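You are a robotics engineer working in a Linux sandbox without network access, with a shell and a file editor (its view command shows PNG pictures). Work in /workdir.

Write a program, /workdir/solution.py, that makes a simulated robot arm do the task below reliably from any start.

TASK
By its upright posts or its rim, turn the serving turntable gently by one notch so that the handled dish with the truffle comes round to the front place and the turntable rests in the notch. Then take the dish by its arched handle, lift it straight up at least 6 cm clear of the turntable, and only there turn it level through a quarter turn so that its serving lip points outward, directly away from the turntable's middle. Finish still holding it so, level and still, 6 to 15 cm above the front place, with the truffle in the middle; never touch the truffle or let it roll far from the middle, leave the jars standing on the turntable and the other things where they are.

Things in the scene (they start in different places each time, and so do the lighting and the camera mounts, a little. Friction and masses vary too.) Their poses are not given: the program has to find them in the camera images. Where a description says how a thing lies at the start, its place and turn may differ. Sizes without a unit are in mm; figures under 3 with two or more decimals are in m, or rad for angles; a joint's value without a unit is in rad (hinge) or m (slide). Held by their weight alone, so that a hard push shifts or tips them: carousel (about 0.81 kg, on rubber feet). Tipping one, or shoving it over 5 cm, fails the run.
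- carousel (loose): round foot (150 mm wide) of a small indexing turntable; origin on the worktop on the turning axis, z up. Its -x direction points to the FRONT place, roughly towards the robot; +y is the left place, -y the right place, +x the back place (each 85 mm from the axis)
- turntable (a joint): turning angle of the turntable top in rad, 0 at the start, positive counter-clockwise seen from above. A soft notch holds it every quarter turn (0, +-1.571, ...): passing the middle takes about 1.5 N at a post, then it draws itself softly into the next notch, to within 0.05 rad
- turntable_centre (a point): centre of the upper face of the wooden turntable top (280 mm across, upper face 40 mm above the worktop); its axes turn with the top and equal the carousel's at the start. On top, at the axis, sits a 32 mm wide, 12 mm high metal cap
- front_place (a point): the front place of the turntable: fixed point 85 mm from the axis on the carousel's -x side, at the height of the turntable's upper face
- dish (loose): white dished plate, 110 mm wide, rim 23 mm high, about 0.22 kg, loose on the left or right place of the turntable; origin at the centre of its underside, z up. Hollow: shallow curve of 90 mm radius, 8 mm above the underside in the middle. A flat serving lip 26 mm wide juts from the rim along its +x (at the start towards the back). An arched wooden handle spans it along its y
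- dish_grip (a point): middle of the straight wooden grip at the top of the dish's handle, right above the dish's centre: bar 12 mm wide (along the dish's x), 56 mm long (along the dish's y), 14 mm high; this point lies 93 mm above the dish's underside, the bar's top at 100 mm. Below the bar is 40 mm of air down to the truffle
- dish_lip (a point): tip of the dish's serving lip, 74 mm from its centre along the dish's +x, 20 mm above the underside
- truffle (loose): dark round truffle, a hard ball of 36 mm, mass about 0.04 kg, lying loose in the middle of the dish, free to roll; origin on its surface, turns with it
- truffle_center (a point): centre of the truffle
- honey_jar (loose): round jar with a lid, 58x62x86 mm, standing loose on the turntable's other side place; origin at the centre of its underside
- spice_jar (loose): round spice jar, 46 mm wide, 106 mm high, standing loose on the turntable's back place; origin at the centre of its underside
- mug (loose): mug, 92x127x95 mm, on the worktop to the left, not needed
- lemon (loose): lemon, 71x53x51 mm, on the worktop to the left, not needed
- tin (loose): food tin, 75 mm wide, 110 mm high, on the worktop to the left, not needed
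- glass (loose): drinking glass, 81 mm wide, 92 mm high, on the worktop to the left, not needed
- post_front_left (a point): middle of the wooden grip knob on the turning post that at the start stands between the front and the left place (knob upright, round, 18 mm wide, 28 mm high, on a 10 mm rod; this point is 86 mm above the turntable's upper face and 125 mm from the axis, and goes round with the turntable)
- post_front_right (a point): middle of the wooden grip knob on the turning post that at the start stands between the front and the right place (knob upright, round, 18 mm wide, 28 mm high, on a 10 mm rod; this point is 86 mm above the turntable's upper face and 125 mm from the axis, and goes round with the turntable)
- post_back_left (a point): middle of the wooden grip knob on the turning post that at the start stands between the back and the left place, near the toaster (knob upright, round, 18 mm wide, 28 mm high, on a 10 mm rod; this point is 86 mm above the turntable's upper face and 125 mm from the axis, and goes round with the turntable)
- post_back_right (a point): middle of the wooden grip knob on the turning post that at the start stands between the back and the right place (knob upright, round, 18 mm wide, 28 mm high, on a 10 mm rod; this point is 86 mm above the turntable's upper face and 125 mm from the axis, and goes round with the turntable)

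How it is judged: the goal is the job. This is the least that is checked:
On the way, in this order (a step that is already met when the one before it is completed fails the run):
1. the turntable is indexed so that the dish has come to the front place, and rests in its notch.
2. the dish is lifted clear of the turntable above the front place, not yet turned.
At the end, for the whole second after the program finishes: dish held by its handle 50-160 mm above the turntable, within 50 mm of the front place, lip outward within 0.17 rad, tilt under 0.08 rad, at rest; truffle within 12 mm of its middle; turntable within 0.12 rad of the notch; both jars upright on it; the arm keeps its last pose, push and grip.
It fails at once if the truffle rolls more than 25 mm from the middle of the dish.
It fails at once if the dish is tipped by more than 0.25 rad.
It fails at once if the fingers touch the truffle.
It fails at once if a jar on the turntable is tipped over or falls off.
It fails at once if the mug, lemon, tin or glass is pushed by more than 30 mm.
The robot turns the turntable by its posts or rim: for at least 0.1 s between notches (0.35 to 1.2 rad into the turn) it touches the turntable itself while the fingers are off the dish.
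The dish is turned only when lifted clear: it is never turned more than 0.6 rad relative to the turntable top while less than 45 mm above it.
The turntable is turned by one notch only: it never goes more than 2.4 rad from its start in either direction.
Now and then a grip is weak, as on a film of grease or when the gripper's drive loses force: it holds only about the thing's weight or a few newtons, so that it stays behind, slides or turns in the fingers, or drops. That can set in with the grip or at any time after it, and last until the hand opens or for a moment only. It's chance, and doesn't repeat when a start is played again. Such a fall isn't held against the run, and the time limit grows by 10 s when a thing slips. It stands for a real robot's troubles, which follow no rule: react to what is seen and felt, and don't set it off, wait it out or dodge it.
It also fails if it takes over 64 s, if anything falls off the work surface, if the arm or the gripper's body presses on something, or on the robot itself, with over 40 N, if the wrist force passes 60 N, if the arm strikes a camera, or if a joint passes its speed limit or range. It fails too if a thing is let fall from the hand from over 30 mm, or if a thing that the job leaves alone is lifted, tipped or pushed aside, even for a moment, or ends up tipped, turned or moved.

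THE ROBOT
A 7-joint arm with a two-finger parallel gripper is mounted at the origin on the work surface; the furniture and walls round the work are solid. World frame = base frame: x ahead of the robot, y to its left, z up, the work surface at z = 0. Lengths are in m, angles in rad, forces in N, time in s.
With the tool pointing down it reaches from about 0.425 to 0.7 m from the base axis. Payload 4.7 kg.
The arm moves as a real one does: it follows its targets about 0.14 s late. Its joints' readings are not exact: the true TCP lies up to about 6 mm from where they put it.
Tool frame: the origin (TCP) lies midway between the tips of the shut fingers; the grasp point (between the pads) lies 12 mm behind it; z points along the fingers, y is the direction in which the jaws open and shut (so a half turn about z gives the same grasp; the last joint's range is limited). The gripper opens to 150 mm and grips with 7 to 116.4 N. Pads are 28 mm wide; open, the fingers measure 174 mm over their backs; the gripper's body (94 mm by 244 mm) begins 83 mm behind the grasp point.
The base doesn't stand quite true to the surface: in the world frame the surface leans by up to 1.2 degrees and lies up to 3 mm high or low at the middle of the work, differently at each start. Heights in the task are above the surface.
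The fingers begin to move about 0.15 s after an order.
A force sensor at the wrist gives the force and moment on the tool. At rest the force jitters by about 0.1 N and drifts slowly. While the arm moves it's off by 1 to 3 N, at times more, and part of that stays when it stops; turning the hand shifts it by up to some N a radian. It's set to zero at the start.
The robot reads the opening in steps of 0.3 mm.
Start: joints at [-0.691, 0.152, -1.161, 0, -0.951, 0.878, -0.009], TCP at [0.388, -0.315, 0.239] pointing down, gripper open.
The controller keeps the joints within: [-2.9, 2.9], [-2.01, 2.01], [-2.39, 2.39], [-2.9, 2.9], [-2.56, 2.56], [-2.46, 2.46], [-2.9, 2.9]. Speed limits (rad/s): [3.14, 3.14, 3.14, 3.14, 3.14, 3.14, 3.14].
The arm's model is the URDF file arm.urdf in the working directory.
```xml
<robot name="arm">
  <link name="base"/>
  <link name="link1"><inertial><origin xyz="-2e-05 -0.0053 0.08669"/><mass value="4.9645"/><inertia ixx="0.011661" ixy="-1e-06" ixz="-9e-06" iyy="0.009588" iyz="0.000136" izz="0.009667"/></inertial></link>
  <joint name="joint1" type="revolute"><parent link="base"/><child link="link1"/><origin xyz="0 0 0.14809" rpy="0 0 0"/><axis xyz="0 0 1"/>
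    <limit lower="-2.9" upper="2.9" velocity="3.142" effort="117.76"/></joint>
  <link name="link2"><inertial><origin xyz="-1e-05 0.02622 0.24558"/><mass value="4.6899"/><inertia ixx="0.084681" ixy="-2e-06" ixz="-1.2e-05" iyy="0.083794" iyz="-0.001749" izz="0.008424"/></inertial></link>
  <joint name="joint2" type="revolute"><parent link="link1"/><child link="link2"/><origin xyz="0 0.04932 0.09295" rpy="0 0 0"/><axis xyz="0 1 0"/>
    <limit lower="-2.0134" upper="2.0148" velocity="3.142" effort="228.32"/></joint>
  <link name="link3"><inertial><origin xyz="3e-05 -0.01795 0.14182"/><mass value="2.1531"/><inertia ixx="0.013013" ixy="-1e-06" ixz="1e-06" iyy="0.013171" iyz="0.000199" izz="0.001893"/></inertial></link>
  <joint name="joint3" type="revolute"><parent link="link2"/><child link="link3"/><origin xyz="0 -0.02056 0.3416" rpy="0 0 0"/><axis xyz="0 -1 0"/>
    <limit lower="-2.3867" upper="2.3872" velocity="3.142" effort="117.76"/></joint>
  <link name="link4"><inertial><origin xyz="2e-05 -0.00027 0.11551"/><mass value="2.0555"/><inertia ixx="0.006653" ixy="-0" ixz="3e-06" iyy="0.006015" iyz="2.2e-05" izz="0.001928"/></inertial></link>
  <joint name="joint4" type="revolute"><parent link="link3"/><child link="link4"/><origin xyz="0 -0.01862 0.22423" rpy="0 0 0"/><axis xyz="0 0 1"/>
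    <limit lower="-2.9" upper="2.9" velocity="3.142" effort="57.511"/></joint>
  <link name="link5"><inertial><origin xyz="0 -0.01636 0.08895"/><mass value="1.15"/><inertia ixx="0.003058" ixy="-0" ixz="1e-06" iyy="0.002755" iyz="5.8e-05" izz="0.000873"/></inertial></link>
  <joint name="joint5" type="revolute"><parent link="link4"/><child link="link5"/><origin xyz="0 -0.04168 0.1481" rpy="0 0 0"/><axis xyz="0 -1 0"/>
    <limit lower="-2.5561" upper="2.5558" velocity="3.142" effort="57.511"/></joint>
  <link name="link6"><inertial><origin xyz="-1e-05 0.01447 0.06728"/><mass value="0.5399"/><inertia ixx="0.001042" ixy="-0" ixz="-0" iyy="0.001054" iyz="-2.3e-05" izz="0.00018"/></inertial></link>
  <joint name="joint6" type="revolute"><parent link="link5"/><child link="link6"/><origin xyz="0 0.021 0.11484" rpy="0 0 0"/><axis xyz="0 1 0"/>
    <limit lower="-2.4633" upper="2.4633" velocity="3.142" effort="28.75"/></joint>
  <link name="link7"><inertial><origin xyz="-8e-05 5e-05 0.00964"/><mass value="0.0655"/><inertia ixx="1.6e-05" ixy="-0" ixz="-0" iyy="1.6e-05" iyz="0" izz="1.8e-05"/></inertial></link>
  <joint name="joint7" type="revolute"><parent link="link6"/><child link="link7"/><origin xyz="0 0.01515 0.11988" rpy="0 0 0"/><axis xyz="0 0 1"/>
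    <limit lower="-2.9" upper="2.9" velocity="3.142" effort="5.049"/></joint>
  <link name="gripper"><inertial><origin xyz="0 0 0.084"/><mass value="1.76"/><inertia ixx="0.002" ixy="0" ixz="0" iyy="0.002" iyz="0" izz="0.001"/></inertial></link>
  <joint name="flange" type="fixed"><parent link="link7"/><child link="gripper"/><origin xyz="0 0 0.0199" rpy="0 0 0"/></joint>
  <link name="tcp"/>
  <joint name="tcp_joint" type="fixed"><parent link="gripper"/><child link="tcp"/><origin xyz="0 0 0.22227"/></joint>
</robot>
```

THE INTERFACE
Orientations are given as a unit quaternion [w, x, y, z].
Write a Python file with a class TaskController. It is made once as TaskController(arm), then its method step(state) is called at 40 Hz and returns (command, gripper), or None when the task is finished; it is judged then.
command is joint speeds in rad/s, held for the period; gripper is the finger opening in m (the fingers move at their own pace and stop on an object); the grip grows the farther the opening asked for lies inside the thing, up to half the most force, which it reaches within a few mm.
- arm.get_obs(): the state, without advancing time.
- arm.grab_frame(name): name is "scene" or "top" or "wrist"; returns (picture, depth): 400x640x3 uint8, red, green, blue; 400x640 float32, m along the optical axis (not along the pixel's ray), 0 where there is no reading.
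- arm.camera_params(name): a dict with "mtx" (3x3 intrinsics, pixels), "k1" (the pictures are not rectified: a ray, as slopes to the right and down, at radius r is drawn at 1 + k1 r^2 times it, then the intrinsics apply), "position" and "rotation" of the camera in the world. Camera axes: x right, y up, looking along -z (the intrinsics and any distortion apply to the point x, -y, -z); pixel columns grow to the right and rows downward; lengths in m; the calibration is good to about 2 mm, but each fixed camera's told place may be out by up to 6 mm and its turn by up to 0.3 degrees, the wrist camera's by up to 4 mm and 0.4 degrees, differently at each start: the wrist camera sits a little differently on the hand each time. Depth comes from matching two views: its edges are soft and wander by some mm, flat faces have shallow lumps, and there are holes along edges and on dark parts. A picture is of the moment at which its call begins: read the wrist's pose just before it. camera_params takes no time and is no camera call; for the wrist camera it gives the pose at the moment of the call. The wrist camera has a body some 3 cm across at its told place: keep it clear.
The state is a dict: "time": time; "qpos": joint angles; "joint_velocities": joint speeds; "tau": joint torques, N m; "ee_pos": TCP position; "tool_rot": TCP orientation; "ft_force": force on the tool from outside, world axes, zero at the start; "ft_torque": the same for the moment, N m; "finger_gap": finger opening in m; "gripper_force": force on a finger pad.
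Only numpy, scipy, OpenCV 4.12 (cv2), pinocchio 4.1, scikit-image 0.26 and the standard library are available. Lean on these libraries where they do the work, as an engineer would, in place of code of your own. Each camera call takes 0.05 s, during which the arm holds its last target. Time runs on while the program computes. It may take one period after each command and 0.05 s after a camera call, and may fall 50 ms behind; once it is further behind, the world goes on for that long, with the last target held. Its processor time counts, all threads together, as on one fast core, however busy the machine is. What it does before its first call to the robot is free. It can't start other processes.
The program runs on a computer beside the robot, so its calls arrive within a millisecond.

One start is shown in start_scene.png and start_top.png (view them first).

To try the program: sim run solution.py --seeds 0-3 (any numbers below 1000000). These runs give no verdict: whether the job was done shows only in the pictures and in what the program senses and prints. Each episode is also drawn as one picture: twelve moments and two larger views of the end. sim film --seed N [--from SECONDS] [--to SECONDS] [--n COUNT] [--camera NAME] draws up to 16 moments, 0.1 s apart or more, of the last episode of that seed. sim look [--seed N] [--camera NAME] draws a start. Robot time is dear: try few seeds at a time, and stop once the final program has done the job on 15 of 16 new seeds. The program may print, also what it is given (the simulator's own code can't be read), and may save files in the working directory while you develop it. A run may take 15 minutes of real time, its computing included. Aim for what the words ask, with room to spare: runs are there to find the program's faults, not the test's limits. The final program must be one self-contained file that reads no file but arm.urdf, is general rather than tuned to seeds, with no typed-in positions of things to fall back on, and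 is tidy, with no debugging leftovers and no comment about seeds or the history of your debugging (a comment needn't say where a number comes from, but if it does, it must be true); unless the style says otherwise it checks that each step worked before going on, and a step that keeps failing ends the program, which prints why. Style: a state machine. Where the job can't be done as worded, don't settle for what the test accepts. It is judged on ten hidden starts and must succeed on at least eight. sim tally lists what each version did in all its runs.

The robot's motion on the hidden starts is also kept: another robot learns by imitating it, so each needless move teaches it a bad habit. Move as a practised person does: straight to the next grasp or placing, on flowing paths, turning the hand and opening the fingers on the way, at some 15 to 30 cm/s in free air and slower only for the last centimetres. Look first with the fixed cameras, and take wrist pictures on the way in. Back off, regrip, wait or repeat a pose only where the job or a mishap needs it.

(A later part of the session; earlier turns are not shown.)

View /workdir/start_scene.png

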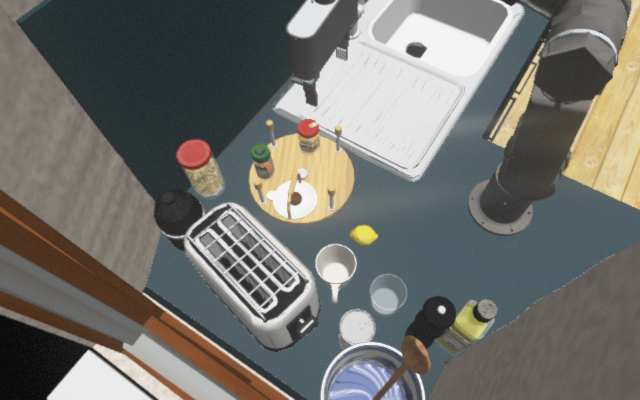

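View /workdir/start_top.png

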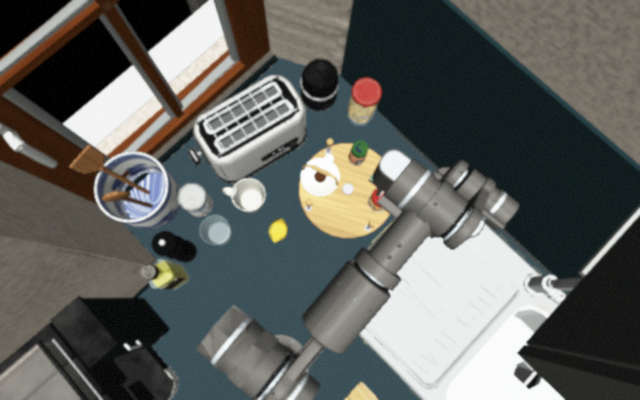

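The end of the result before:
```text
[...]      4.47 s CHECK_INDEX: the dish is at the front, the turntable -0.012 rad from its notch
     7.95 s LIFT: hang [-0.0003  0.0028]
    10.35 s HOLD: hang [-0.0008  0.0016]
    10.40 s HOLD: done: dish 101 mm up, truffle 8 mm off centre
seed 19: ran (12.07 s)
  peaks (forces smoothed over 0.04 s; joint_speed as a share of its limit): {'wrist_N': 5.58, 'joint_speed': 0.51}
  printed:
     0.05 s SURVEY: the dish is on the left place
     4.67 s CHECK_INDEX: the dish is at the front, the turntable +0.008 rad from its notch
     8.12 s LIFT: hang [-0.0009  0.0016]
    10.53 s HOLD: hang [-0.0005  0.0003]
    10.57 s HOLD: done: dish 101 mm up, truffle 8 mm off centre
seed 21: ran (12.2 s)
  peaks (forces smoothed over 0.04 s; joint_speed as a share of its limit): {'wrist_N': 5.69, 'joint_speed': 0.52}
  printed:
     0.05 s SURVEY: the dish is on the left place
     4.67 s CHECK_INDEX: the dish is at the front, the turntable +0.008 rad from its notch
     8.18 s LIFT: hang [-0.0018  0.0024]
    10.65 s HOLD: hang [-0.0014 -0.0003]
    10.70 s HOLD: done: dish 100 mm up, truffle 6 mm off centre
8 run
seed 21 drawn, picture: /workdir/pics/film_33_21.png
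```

```bash
cd /workdir; cat > dev/an.py <<'E'
import sys;sys.path[:0]=['.','dev']
from u import *
import solution as S, pinocchio as pin
H=S.Hand();ims=[]
def view(x,F,me):
    n,s,o,(p,img,z)=x;cam=S.placement(p['position'],p['rotation'])
    if n=='wrist': cam.translation-=H.tool_at(o['qpos']).rotation@me
    return S.View(img,z,S.pixel_rays(p,z.shape),pin.SE3(F[n]).actInv(cam))
for i in map(int,sys.argv[1:]):
    log,fr,F,me=pickle.load(open(f'dev/r{i}.pkl','rb'));pose=log[-1][3];base=pose[:3]-[0,0,S.HANDLE_Z]
    w=view(fr[-1],F,me);sc=view(fr[-3],F,me);ci=view(fr[3],F,me);D=S.find_dish(ci)
    cap=w.cloud(w.white,.009,.016);cap=cap[S.plan_distance(cap)<.025]
    K=w.cloud(w.wood,.096,.108);e=[]
    for p in S.POST_RADIUS*S.heading(S.POST_ANGLES):
        k=K[S.plan_distance(K,p)<.02]
        if len(k)>50 and np.ptp(k[:,:2],axis=0).min()>.014: v=k[:,:2].mean(0);e.append(S.wrap(S.bearing(v)-S.bearing(p)))
    c,h=S.fit_hollow(w,base);L=w.cloud(w.white,base[2]+.018,base[2]+.027);L=L[(S.plan_distance(L,c)>.06)&(S.plan_distance(L,c)<.08)]
    sp=ci.on_plane(cv2.morphologyEx(np.uint8(ci.brown),cv2.MORPH_OPEN,np.ones((15,15)))>0,np.r_[D.xy,.026]);sp=sp[S.plan_distance(sp,D.xy)<.04];t0=np.array(cv2.minEnclosingCircle(np.float32(sp[:,:2]))[0])-D.xy
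    m=cv2.morphologyEx(np.uint8(sc.brown),cv2.MORPH_OPEN,np.ones((3,3)))>0
    sp=sc.on_plane(m,base+[0,0,.026]);sp=sp[S.plan_distance(sp,base)<.045];tc,tr=cv2.minEnclosingCircle(np.float32(sp[:,:2]))
    z=sc.points[...,2]-base[2];k=sc.white&sc.valid&(z>-.03)&(z<.04)&(S.plan_distance(sc.points,base)<.08)
    dcn=S.densest_disc(sc.on_plane(k,base+[0,0,.021]),.055,.002)
    lip=D.xy+.074*S.heading(D.yaw);cl=S.plan_distance(.125*S.heading(S.POST_ANGLES),lip).min()-.009
    print(i,'dish',((D.xy-S.FRONT_PLACE)*1e3).round(1),'%.2f clr %.1f'%(D.yaw,cl*1e3),'| end c',((c[:2]-S.FRONT_PLACE)*1e3).round(1),'lip %.3f'%S.wrap(S.bearing(L.mean(0)-c)-np.pi),'posts',np.round(e,3),'| truffle@index',(t0*1e3).round(1),'end abs',((tc-base[:2])*1e3).round(1),'r %.0f'%(tr*1e3),'rel',((tc-dcn)*1e3).round(1))
    v,u=np.argwhere(k).mean(0).astype(int);a=fr[-3][3][1][...,::-1].copy();b=a.copy();b[m]=(0,0,255);b[k]=(255,200,0)
    ims.append(cv2.resize(np.vstack([x[v-40:v+40,u-40:u+40] for x in (a,b)]),None,fx=4,fy=4,interpolation=cv2.INTER_NEAREST))
ims+=[ims[0]*0]*(-len(ims)%5);cv2.imwrite('dev/a.png',np.vstack([np.hstack(ims[i:i+5]) for i in range(0,len(ims),5)]))
E
python dev/an.py 2 3 4 7 10 11 12 18 19 21
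```

View /workdir/dev/a.png

```text
2 dish [0.4 2.7] -1.68 clr 9.0 | end c [ 3.6 -2.4] lip 0.000 posts [-0.008] | truffle@index [-0.6 -1.2] end abs [-1.6 -6.7] r 19 rel [-0.6  1.1]
3 dish [-1.5 -1.3] -1.66 clr 5.2 | end c [ 4.3 -1.7] lip -0.006 posts [-0.01  -0.024] | truffle@index [-0.4 -1.6] end abs [-5.5 -4.5] r 17 rel [-3.4 -2. ]
4 dish [ 1.2 -2.2] 1.68 clr 8.4 | end c [-3.3  0.1] lip 0.000 posts [0.019] | truffle@index [-0.5  1.4] end abs [-0.4 -5.9] r 18 rel [ 0.4 -4. ]
7 dish [ 0.6 -2.3] -1.48 clr 7.3 | end c [ 5.  -2.1] lip 0.001 posts [0.004 0.015] | truffle@index [ 0.1 -1. ] end abs [-0.2 -6.2] r 19 rel [1.9 1.5]
10 dish [-0.2  1.5] -1.50 clr 9.2 | end c [ 6.  -1.5] lip 0.005 posts [-0.016 -0.043] | truffle@index [ 0.1 -0.8] end abs [ 3.9 -4.1] r 18 rel [ 4.9 -1.3]
11 dish [ 1.2 -3.3] 1.49 clr 11.9 | end c [-3.6 -0.2] lip 0.003 posts [0.02] | truffle@index [ 0.1 -0.3] end abs [ 0.5 -8.6] r 19 rel [ 2.6 -1.4]
12 dish [-0.4  2. ] 1.62 clr 3.5 | end c [-5.8 -0.2] lip 0.012 posts [0.017] | truffle@index [-0.3  1.1] end abs [-0.5 -7. ] r 14 rel [ 0.5 -1.9]
18 dish [0.9 4.1] 1.57 clr 2.2 | end c [-3.8 -0.4] lip 0.009 posts [] | truffle@index [-0.5  0.3] end abs [ 0.  -6.6] r 18 rel [2.1 0.3]
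19 dish [-1. -1.] 1.56 clr 6.7 | end c [-4.4 -0.4] lip -0.003 posts [] | truffle@index [-0.1  0.8] end abs [ 2.1 -5.8] r 19 rel [1.  0.4]
21 dish [-1.3  0.9] 1.47 clr 7.7 | end c [-4.  -0.4] lip -0.004 posts [0.004] | truffle@index [-0.1  0.6] end abs [ 0.7 -7.8] r 18 rel [ 0.7 -2.1]
```

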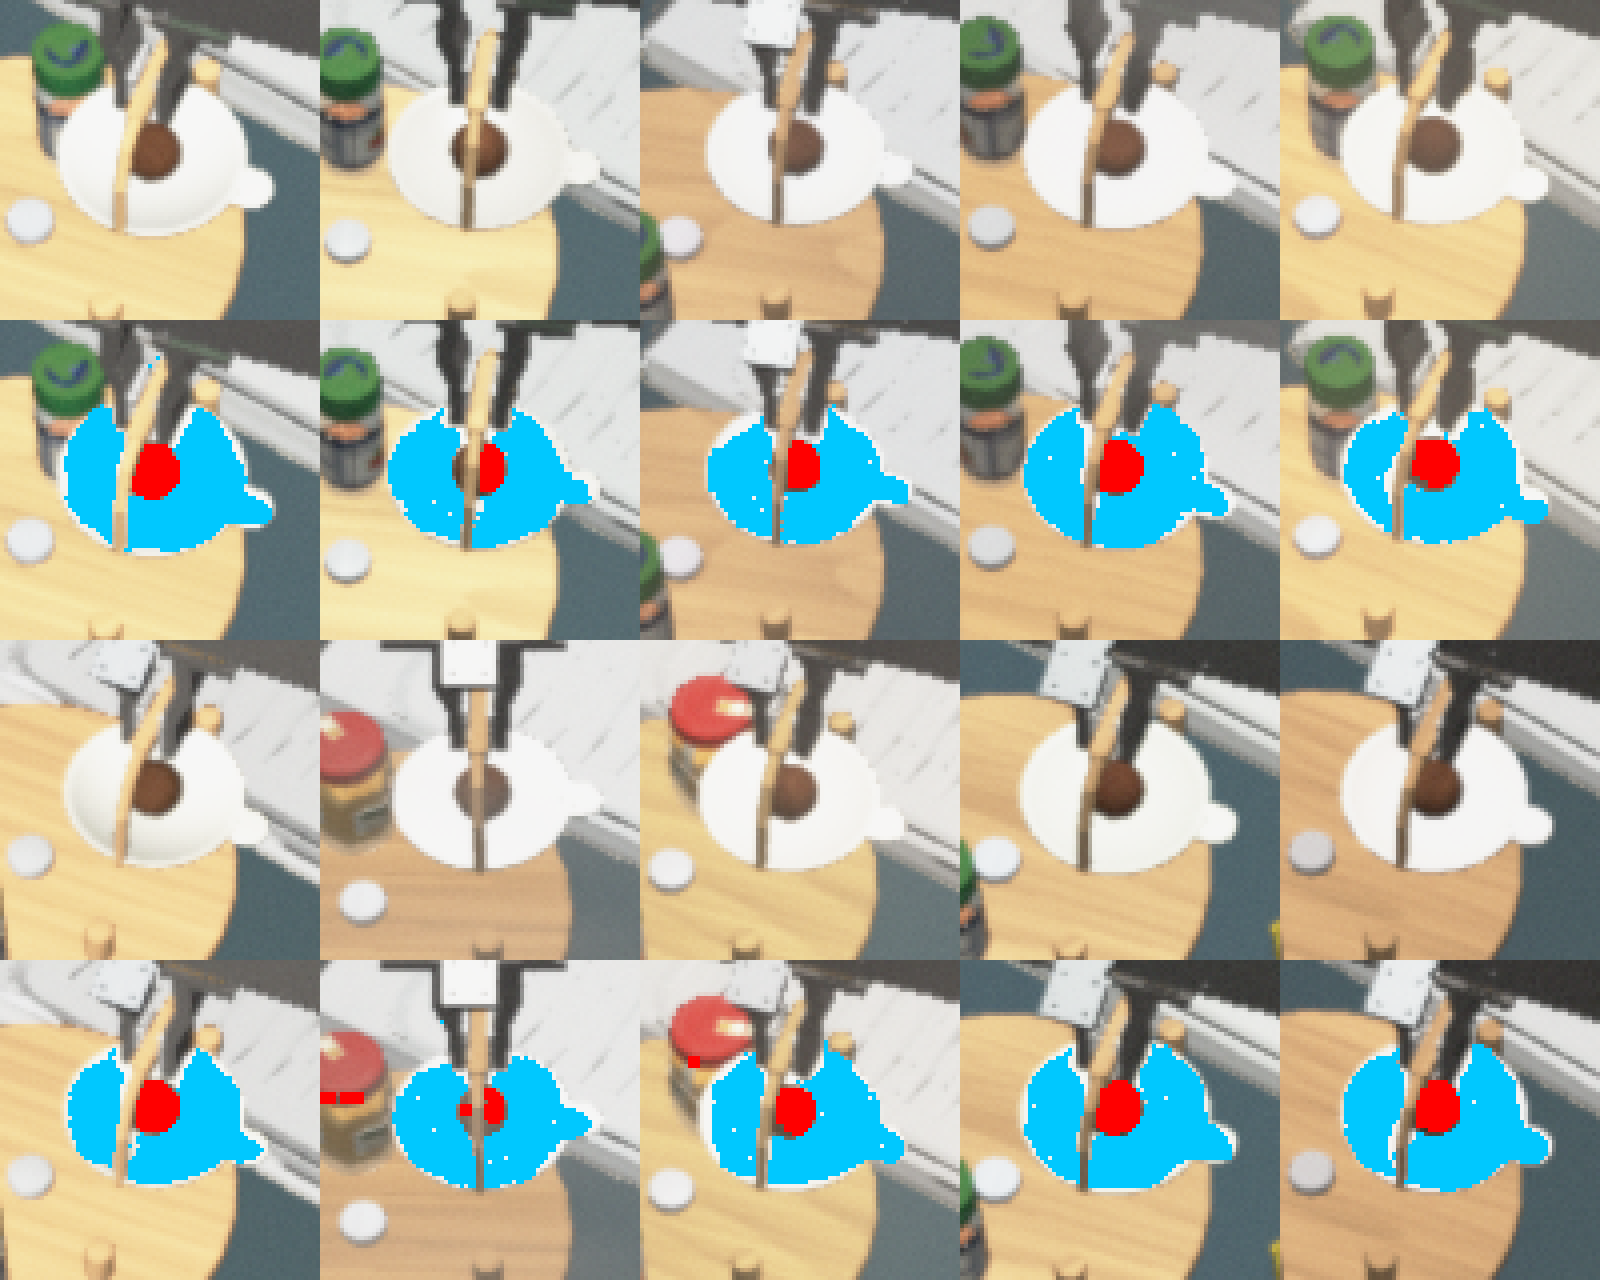

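```bash
cd /workdir; python - <<'E'
s=open('solution.py').read()
def rep(a,b):
    global s
    assert s.count(a)==1,a
    s=s.replace(a,b)
rep('''    SURVEY -> REACH_POST -> INDEX -> CHECK_INDEX -> REACH_HANDLE -> GRIP
           -> LIFT -> TURN -> HOLD -> DONE

A grip that gives way leads through SET_DOWN (dish still in the fingers) and
RELOCATE back to REACH_HANDLE. A step that keeps failing leads to FAILED.
''','''    SURVEY -> REACH_POST -> INDEX -> INSPECT -> REACH_HANDLE -> GRIP
           -> LIFT -> TURN -> HOLD -> DONE

A dish that is badly held goes through SET_DOWN and LOOSEN back to GRIP. A lost
dish or a bump leads through BACK_OFF to INSPECT. A step that keeps failing
leads to FAILED.
''')
rep("HANDLE_Z = BAR_HEIGHT - 0.015\n","HANDLE_Z = BAR_HEIGHT - 0.016\nLOOK_Z = 0.140\nLOOK_OFFSET = (0.040, 0.085)     # ahead of and beside the hand, clear of the camera's bracket\n")
rep("MAX_PUSH = 9.0\n","MIN_GRIP = 20.0\nMAX_PUSH = 10.0\n")
rep("(13, 255, 170)","(13, 255, 170)")
a=s.index("def truffle_offset");b=s.index("# -------------------------------------------------------------------- motion")
s=s[:a]+'''def truffle_offset(view, base):
    """Distance of the truffle from the middle of a dish whose underside is near base."""
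    plate = (view.white & view.valid & (abs(view.points[..., 2] - base[2]) < 0.035)
             & (plan_distance(view.points, base) < DISH_RADIUS + 0.025))
    if plate.sum() < 200:
        raise NotSeen("the lifted dish is not in sight")
    middle = densest_disc(view.on_plane(plate, base + [0.0, 0.0, RIM_HEIGHT]), DISH_RADIUS, 0.002)
    spots = view.on_plane(view.brown, base + [0.0, 0.0, TRUFFLE_HEIGHT])
    spots = spots[plan_distance(spots, middle) < DISH_RADIUS - 0.01]
    if len(spots) < 20:
        raise NotSeen("the truffle is not in sight in the dish")
    return plan_distance(densest_disc(spots, TRUFFLE_RADIUS, 0.002), middle)


'''+s[b:]
rep("TRUFFLE_HEIGHT = 0.026\n","TRUFFLE_RADIUS = 0.018\nTRUFFLE_HEIGHT = 0.026\n")
a=s.index("class State(Enum)")
s=s[:a]+'''class State(Enum):
    SURVEY = auto()
    REACH_POST = auto()
    INDEX = auto()
    INSPECT = auto()
    REACH_HANDLE = auto()
    GRIP = auto()
    LIFT = auto()
    TURN = auto()
    HOLD = auto()
    SET_DOWN = auto()
    LOOSEN = auto()
    BACK_OFF = auto()
    DONE = auto()
    FAILED = auto()


class TaskController:
    """Each state is a generator that yields once a period and returns the next state."""

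    def __init__(self, arm):
        self.arm = arm
        self.hand = Hand()
        self.handlers = {
            State.SURVEY: self.survey, State.REACH_POST: self.reach_post,
            State.INDEX: self.index, State.INSPECT: self.inspect,
            State.REACH_HANDLE: self.reach_handle, State.GRIP: self.grip,
            State.LIFT: self.lift, State.TURN: self.turn, State.HOLD: self.hold,
            State.SET_DOWN: self.set_down, State.LOOSEN: self.loosen,
            State.BACK_OFF: self.back_off,
        }
        self.state = State.SURVEY
        self.running = self.survey()
        self.setbacks = Counter()
        self.obs = None
        self.force = np.zeros(3)        # smoothed wrist force
        self.gap = FULL_GAP             # finger opening asked for
        self.rays = {}
        self.frames = {}                # the carousel's frame as each camera sees it
        self.mount_error = np.zeros(3)
        self.posts_in_notch = None      # post_offsets in the scene picture at the start
        self.notch = None               # turntable angle that brings the dish to the front
        self.turned = 0.0               # turntable angle last measured
        self.dish = None                # where the dish last stood
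        self.lifted = None              # hand pose at the top of the lift

    def step(self, state):
        self.obs = state
        self.force += 0.25 * (state["ft_force"] - self.force)
        while self.state in self.handlers:
            try:
                next(self.running)
                return self.hand.advance(), self.gap
            except StopIteration as finished:
                self.state = finished.value
                if self.state in self.handlers:
                    self.running = self.handlers[self.state]()
        return None

    # Flow. A watch is a function that names the trouble it notices, or returns None.

    def say(self, text):
        print(f"{self.obs['time']:5.2f} s {self.state.name}: {text}")

    def retry(self, why, state):
        """Stop and go on with the given state, unless the present one keeps failing."""
        self.hand.halt()
        self.setbacks[self.state] += 1
        if self.setbacks[self.state] >= MAX_TRIES:
            self.say(f"giving up after {MAX_TRIES} tries: {why}")
            return State.FAILED
        self.say(f"{why}; next {state.name}")
        return state

    def wait(self, seconds, watch=None):
        """Let time pass; returns early with the trouble that the watch names."""
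        for _ in range(round(seconds / DT)):
            trouble = watch and watch()
            if trouble:
                return trouble
            yield
        return None

    def travel(self, watch=None, linger=0.0):
        """Wait until linger seconds after the end of the hand's strokes."""
        return self.wait(self.hand.time_left + linger, watch)

    def close_fingers(self, gap, seconds, watch):
        """Close to the given opening, slowing down towards it."""
        start = self.gap
        for left in np.linspace(1, 0, round(seconds / DT)):
            self.gap = gap + (start - gap) * left ** 2
            trouble = yield from self.wait(DT, watch)
            if trouble:
                return trouble
        return None

    # Feeling.

    def bump_watch(self):
        free = self.force.copy()
        return lambda: ("the hand met resistance"
                        if np.linalg.norm(self.force - free) > MAX_PUSH else None)

    def handle_lost(self):
        if abs(self.obs["finger_gap"] - BAR_WIDTH) > 0.004:
            return "the handle is not between the fingers"
        return None

    def grip_weak(self):
        if self.obs["gripper_force"] < MIN_GRIP:
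            return f"the grip is down to {self.obs['gripper_force']:.0f} N"
        return None

    def grip_trouble(self):
        return self.handle_lost() or self.grip_weak()

    # Seeing.

    def snap(self, name):
        """Take a picture: colours, depth, rays and the camera's pose in the world."""
        self.obs = self.arm.get_obs()
        params = self.arm.camera_params(name)
        picture, depth = self.arm.grab_frame(name)
        if name not in self.rays:
            self.rays[name] = pixel_rays(params, depth.shape)
        return picture, depth, self.rays[name], placement(params["position"], params["rotation"])

    def look(self, name):
        """Take a picture as a view in the carousel's frame."""
        *images, camera = self.snap(name)
        if name == "wrist":
            camera.translation -= self.hand.tool_at(self.obs["qpos"]).rotation @ self.mount_error
        return View(*images, self.frames[name].actInv(camera))

    def notch_error(self, scene):
        """How far the turntable stands from the nearest notch, by its posts."""
        return np.nanmedian(post_offsets(scene, 0.0) - self.posts_in_notch)

    def held_base(self):
        """Where the dish's underside is if it has not moved in the fingers."""
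        return self.hand.pose_at(self.obs["qpos"])[:3] - [0.0, 0.0, HANDLE_Z]

    def hang(self):
        """By how much the held dish has slid down in the fingers and swung between them."""
        wrist = self.look("wrist")
        base = self.held_base()
        centre, hollow = fit_hollow(wrist, base)
        return (base[2] + HOLLOW_HEIGHT - centre[2],
                rim_slope(centre, hollow, heading(self.hand.goal[3])))

    def hang_trouble(self):
        try:
            slide, tilt = self.hang()
        except NotSeen as why:
            return str(why)
        if slide > SLIDE_TOLERANCE or abs(tilt) > TILT_TOLERANCE:
            return f"the dish has slid {1000 * slide:.0f} mm and swung {tilt:.2f} rad"
        return None

    def post_pose(self, turned):
        """Hand pose at the post that leads the dish to the front, at a turntable angle."""
        from_front = turned - self.notch / 2
        return shift(-POST_RADIUS * heading(from_front), POST_Z, GUIDE_YAW_SHARE * from_front)

    # The states of the job.

    def survey(self):
        """Find the carousel with the scene camera and place it exactly with the wrist's."""
        try:
            *images, camera = self.snap("scene")
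            wrist = View(*self.snap("wrist"))
            tool = self.hand.tool_at(self.obs["qpos"])
            self.mount_error = mount_error(wrist, tool, self.obs["finger_gap"])
            rough, _ = find_top(View(*images, camera))
            centre, normal = find_top(wrist, near=rough)
            scene = View(*images, level_frame(rough, normal, bearing(rough)).actInv(camera))
            dish_angle = bearing(spot_dish(scene))
            self.notch = np.copysign(QUARTER, dish_angle)
            offsets = post_offsets(scene, dish_angle - self.notch)
        except NotSeen as why:
            yield
            return self.retry(why, State.SURVEY)
        yaw = bearing(rough) + dish_angle - self.notch + np.nanmean(offsets)
        self.posts_in_notch = np.nan_to_num(offsets - np.nanmean(offsets))
        self.frames["scene"] = level_frame(rough, normal, yaw)
        self.frames["wrist"] = level_frame(centre - tool.rotation @ self.mount_error, normal, yaw)
        self.hand.use_frame(self.frames["wrist"])
        self.dish = Dish(PLACE_RADIUS * heading(self.notch), 0.0)
        self.say(f"the dish is on the {'left' if self.notch > 0 else 'right'} place")
        return State.REACH_POST

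    def reach_post(self):
        """Bring the fingers down on either side of the knob and close them in on it."""
        pose = self.post_pose(self.turned)
        self.gap = OPEN_GAP
        self.hand.reach(pose[:2], pose[2], pose[3])
        bump = self.bump_watch()
        trouble = ((yield from self.travel(bump, linger=-0.3))
                   or (yield from self.close_fingers(GUIDE_GAP, 0.3, bump)))
        if trouble:
            return self.retry(trouble, State.BACK_OFF)
        return State.INDEX

    def index(self):
        """Guide the knob along its circle into the next notch, and let go of it."""
        begin, sweep = self.turned, self.notch - self.turned
        start = self.post_pose(begin)
        self.hand.follow(lambda progress: self.post_pose(begin + progress * sweep) - start,
                         0.8 + 1.1 * abs(sweep))
        trouble = yield from self.travel(self.bump_watch(), linger=-0.1)
        if trouble:
            return self.retry(trouble, State.BACK_OFF)
        self.gap = OPEN_GAP
        self.dish = Dish(FRONT_PLACE, self.notch)
        return State.INSPECT

    def inspect(self):
        """Find the dish, and see that it is at the front with the turntable in its notch."""
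        yield from self.travel(linger=LAG)
        try:
            error = self.notch_error(self.look("scene"))
            self.dish = find_dish(self.look("wrist"))
        except NotSeen as why:
            return self.retry(why, State.BACK_OFF)
        places_off = np.round((bearing(-self.dish.xy) - error) / QUARTER)
        self.turned = self.notch + places_off * QUARTER + error
        if abs(self.turned - self.notch) > NOTCH_TOLERANCE:
            at_knob = self.hand.goal[2] < CLEAR_Z
            return self.retry(f"the turntable stands at {self.turned:.2f} rad",
                              State.BACK_OFF if at_knob else State.REACH_POST)
        self.say(f"the dish is at the front, the turntable {error:+.3f} rad from its notch")
        return State.REACH_HANDLE

    def reach_handle(self):
        self.hand.reach(self.dish.xy, HANDLE_Z, wrap(self.dish.yaw - self.notch))
        trouble = yield from self.travel(self.bump_watch(), linger=-0.25)
        if trouble:
            return self.retry(trouble, State.BACK_OFF)
        return State.GRIP

    def grip(self):
        """Close softly on the bar, then squeeze."""
        trouble = yield from self.close_fingers(BAR_WIDTH - 0.001, 0.6, self.bump_watch())
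        if trouble:
            return self.retry(trouble, State.BACK_OFF)
        self.gap = GRIP_GAP
        for _ in range(round(2 * LAG / DT)):
            yield
            if not self.grip_trouble():
                return State.LIFT
        return self.retry(self.grip_trouble(),
                          State.BACK_OFF if self.handle_lost() else State.LOOSEN)

    def lift(self):
        """Lift straight up, but for the few mm that the lip may need to pass the knob."""
        lip = self.dish.xy + LIP_REACH * heading(self.dish.yaw)
        posts = POST_RADIUS * heading(POST_ANGLES + self.turned)
        away = lip - posts[plan_distance(posts, lip).argmin()]
        lacking = max(LIP_CLEARANCE + KNOB_WIDTH / 2 - plan_distance(away), 0.0)
        self.hand.move(shift(z=LIFT), 1.3)
        self.hand.move(shift(lacking * heading(bearing(away))), 0.5, delay=0.2)
        self.lifted = self.hand.goal
        trouble = (yield from self.travel(self.grip_trouble)) or self.hang_trouble()
        if trouble:
            return self.retry(trouble, State.SET_DOWN)
        return State.TURN

    def turn(self):
        """Turn the dish about its own axis until the lip points outward."""
        angle = wrap(np.pi - self.dish.yaw)
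        self.hand.move(shift(FRONT_PLACE - self.lifted[:2], yaw=angle), 0.9 + 0.6 * abs(angle))
        trouble = yield from self.travel(self.grip_trouble, linger=LAG)
        if trouble:
            return self.retry(trouble, State.SET_DOWN)
        return State.HOLD

    def hold(self):
        """Come to rest and check the result."""
        trouble = yield from self.wait(0.3, self.grip_trouble)
        if trouble:
            return self.retry(trouble, State.SET_DOWN)
        scene = self.look("scene")
        trouble = self.hang_trouble() or self.grip_trouble()
        if trouble:
            return self.retry(trouble, State.SET_DOWN)
        base = self.held_base()
        try:
            offset, error = truffle_offset(scene, base), self.notch_error(scene)
        except NotSeen as why:
            return self.retry(why, State.HOLD)
        result = (f"the dish is {1000 * base[2]:.0f} mm up, the truffle {1000 * offset:.0f} mm "
                  f"from its middle, the turntable {error:+.3f} rad from its notch")
        if offset > TRUFFLE_TOLERANCE or abs(error) > NOTCH_TOLERANCE:
            return self.retry(result, State.HOLD)
        self.say(f"done: {result}")
        return State.DONE

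    # The states for mishaps.

    def set_down(self):
        """Put a badly held dish back: turn it back aloft, lower it, and land it softly."""
        hover = 0.025
        back = self.lifted - self.hand.goal
        descent = max(self.hand.goal[2] - HANDLE_Z - hover, 0.0)
        t_turn = 0.4 + 0.7 * abs(back[3])
        self.hand.move(shift(back[:2], yaw=back[3]), t_turn)
        self.hand.move(shift(z=-descent), 0.4 + 6 * descent, delay=t_turn - 0.4)
        if (yield from self.travel(self.handle_lost)):
            self.hand.halt()
            return State.BACK_OFF
        try:
            slide, tilt = self.hang()
        except NotSeen as why:
            return self.retry(why, State.BACK_OFF)
        air = self.hand.goal[2] - HANDLE_Z - max(slide, 0.0) - abs(tilt) * DISH_RADIUS / 2
        self.hand.move(shift(z=-max(air - 0.001, 0.0)), 0.7)
        yield from self.travel(self.bump_watch())
        self.hand.halt()
        swing = BAR_HEIGHT * tilt * heading(self.lifted[3])
        self.dish = Dish(self.lifted[:2] + swing, self.dish.yaw)
        return State.BACK_OFF if self.handle_lost() else State.LOOSEN

    def loosen(self):
        """Open round the handle of the standing dish, ready to grip it afresh."""
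        self.gap = OPEN_GAP
        here = self.hand.goal
        self.hand.move(shift(self.dish.xy - here[:2], HANDLE_Z - here[2]), 0.5, delay=0.1)
        yield from self.travel(linger=-0.2)
        return State.GRIP

    def back_off(self):
        """Let go and rise to where the wrist camera sees the whole dish."""
        self.gap = OPEN_GAP
        yield from self.wait(0.1)
        _, _, z, yaw = self.hand.goal[:4]
        ahead, beside = LOOK_OFFSET
        self.hand.reach(self.dish.xy - ahead * heading(yaw) - beside * heading(yaw + self.notch),
                        max(z, LOOK_Z), yaw)
        return State.INSPECT
'''
rep("PAD_WIDTH = 0.028\n","PAD_WIDTH = 0.028\nFULL_GAP = 0.150\n")
rep("default=-np.inf) - self.clock","default=self.clock) - self.clock")
rep("rise = max(TRAVEL_Z - start[2], 0.0)","rise = max(TRAVEL_Z, z, start[2]) - start[2]")
rep("t_drop = 0.55 + 6 * abs(drop)","t_drop = 0.55 + 6 * drop")
rep("base[2] - 0.012, base[2] + RIM_HEIGHT + 0.012","base[2] - 0.02, base[2] + RIM_HEIGHT + 0.012")
open('solution.py','w').write(s)
E
cat > dev/re.py <<'E'
E
rm dev/re.py
cat > dev/chk.py <<'E'
import sys;sys.path[:0]=['.','dev']
args=sys.argv[1:];sys.argv=sys.argv[:1]
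exec(open('dev/an.py').read().split('for i in map')[0])
for i in args:
    log,fr,F,me=pickle.load(open(f'dev/r{i}.pkl','rb'));base=log[-1][3][:3]-[0,0,S.HANDLE_Z];sc=view(fr[-3],F,me)
    p0=S.post_offsets(view(fr[0],F,me),0);f=np.zeros(3);mx={};last=None
    for l in log:
        f+=.25*(l[0]['ft_force']-f)
        if l[1]!=last: f0=f.copy();last=l[1]
        mx[last]=max(mx.get(last,0),np.linalg.norm(f-f0))
    print(i,'truffle %.1f'%(1e3*S.truffle_offset(sc,base)),(S.post_offsets(view(fr[2],F,me),0)-p0).round(3),(S.post_offsets(sc,0)-p0).round(3),np.round(list(mx.values()),1))
E
python dev/chk.py 2 3 4 7 10 11 12 18 19 21
cat > dev/inj1.py <<'E'

class TaskController(TaskController):
    """Injected: false bump mid-index, dish left behind at the first lift, false weak reading mid-turn."""
    n=0;k=0
    def step(s,st):
        st=dict(st);nm=s.state.name
        if s.n==0 and nm=='INDEX' and s.hand.time_left<1.6: st['ft_force']=st['ft_force']+[60,0,0];s.n=1
        if s.n==1 and nm=='LIFT': s.n=2
        if s.n==2:
            st['gripper_force']=58.;st['finger_gap']=.012 if s.hand.pose_at(st['qpos'])[2]<.101 else .004
            if nm!='LIFT': s.n=3
        if s.n==3 and nm=='TURN' and s.hand.time_left<.8: st['gripper_force']=3.;s.n=4
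        r=super().step(st)
        return (r[0],.014) if r and s.n==2 else r
E
sh dev/go.sh 3,18 dev/inj1.py; python dev/pl.py 18
```

View /workdir/dev/a.png

View /workdir/dev/b.png

```text
2 truffle 2.1 [0.017 0.001   nan 0.009] [ 0.031 -0.002  0.009  0.013] [4.7 4.2 0.4 1.8 2.8 3.8 2.8 0.2 0. ]
3 truffle 0.8 [-0.004  0.035    nan -0.002] [-0.009 -0.003    nan -0.011] [3.6 3.4 0.1 1.7 1.3 4.7 2.  0.2 0. ]
4 truffle 2.7 [0.009 0.009   nan 0.006] [0.022 0.025   nan 0.004] [3.7 3.8 0.2 2.7 1.3 4.4 4.8 0.2 0. ]
7 truffle 1.0 [0.028 0.01    nan 0.024] [0.031 0.017 0.02  0.022] [3.7 3.5 0.3 1.7 1.1 3.6 4.4 0.2 0. ]
10 truffle 6.2 [-0.015 -0.004    nan  0.005] [-0.011 -0.001  0.003 -0.014] [4.4 3.6 0.5 4.2 1.1 3.8 3.5 0.1 0. ]
11 truffle 6.8 [ 0.017  0.011    nan -0.006] [ 0.035  0.015 -0.005 -0.007] [2.6 3.7 0.2 1.9 1.1 4.3 3.5 0.4 0. ]
12 truffle 7.2 [-0.003 -0.015    nan  0.013] [-0.004  0.015    nan  0.028] [4.4 3.1 0.4 2.3 1.2 4.3 2.2 0.4 0. ]
18 truffle 3.4 [-0.022  0.003    nan -0.012] [-0.026 -0.005  0.008 -0.005] [4.1 3.4 0.5 2.9 0.8 3.7 3.7 0.3 0. ]
19 truffle 2.2 [0.009 0.007   nan 0.015] [ 0.01   0.001 -0.011  0.03 ] [3.9 4.5 0.3 2.7 1.6 5.  2.  0.4 0. ]
21 truffle 3.0 [ 0.008  0.011    nan -0.003] [-0.002  0.01   0.001  0.001] [4.2 4.  0.2 2.2 1.1 3.8 2.3 0.3 0. ]
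seed 3: ran (23.88 s, 0.06 s of it while the program computed)
  peaks (forces smoothed over 0.04 s; joint_speed as a share of its limit): {'wrist_N': 5.45, 'joint_speed': 0.5}
  printed:
     0.05 s SURVEY: the dish is on the right place
     2.42 s INDEX: the hand met resistance; next BACK_OFF
     3.67 s INSPECT: the turntable stands at -0.04 rad; next REACH_POST
     7.53 s INSPECT: the dish is at the front, the turntable +0.012 rad from its notch
    10.10 s LIFT: the handle is not between the fingers; next SET_DOWN
    11.22 s INSPECT: the dish is at the front, the turntable +0.006 rad from its notch
    14.28 s LIFT: hang [ 0.0005 -0.0036]
    15.32 s TURN: the grip is down to 3 N; next SET_DOWN
    16.80 s SET_DOWN: hang [-0.0002  0.0015]
    19.98 s LIFT: hang [-0.0001  0.0013]
    22.32 s HOLD: hang [ 0.0002 -0.003 ]
    22.32 s HOLD: done: the dish is 100 mm up, the truffle 2 mm from its middle, the turntable -0.017 rad from its notch
seed 18: ran (24.22 s)
  peaks (forces smoothed over 0.04 s; joint_speed as a share of its limit): {'wrist_N': 5.58, 'joint_speed': 0.52}
  printed:
     0.05 s SURVEY: the dish is on the left place
     2.58 s INDEX: the hand met resistance; next BACK_OFF
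     3.83 s INSPECT: the turntable stands at 0.01 rad; next REACH_POST
     7.75 s INSPECT: the dish is at the front, the turntable -0.007 rad from its notch
    10.35 s LIFT: the handle is not between the fingers; next SET_DOWN
    11.47 s INSPECT: the dish is at the front, the turntable +0.004 rad from its notch
    14.53 s LIFT: hang [-0.0001 -0.0009]
    15.62 s TURN: the grip is down to 3 N; next SET_DOWN
    17.18 s SET_DOWN: hang [-0.0004  0.0014]
    20.35 s LIFT: hang [-0.0005  0.0002]
    22.73 s HOLD: hang [-0.0002 -0.0015]
    22.73 s HOLD: done: the dish is 101 mm up, the truffle 3 mm from its middle, the turntable +0.005 rad from its notch
2 run
seed 18 drawn, picture: /workdir/pics/film_35_18.png
[(0.0, 'REACH_POST'), (1.62, 'INDEX'), (2.58, 'BACK_OFF'), (2.67, 'INSPECT'), (3.77, 'REACH_POST'), (5.03, 'INDEX'), (7.45, 'INSPECT'), (7.7, 'REACH_HANDLE'), (9.0, 'GRIP'), (9.72, 'LIFT'), (10.35, 'BACK_OFF'), (10.45, 'INSPECT'), (11.43, 'REACH_HANDLE'), (12.5, 'GRIP'), (13.22, 'LIFT'), (14.53, 'TURN'), (15.62, 'SET_DOWN'), (17.93, 'LOOSEN'), (18.32, 'GRIP'), (19.05, 'LIFT'), (20.35, 'TURN'), (22.38, 'HOLD'), (22.68, 'DONE')]
gaps [(0.0, 0.125), (3.77, 0.125), (7.7, 0.125), (11.43, 0.125), (14.53, 0.075), (17.18, 0.075), (20.35, 0.075)]
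```

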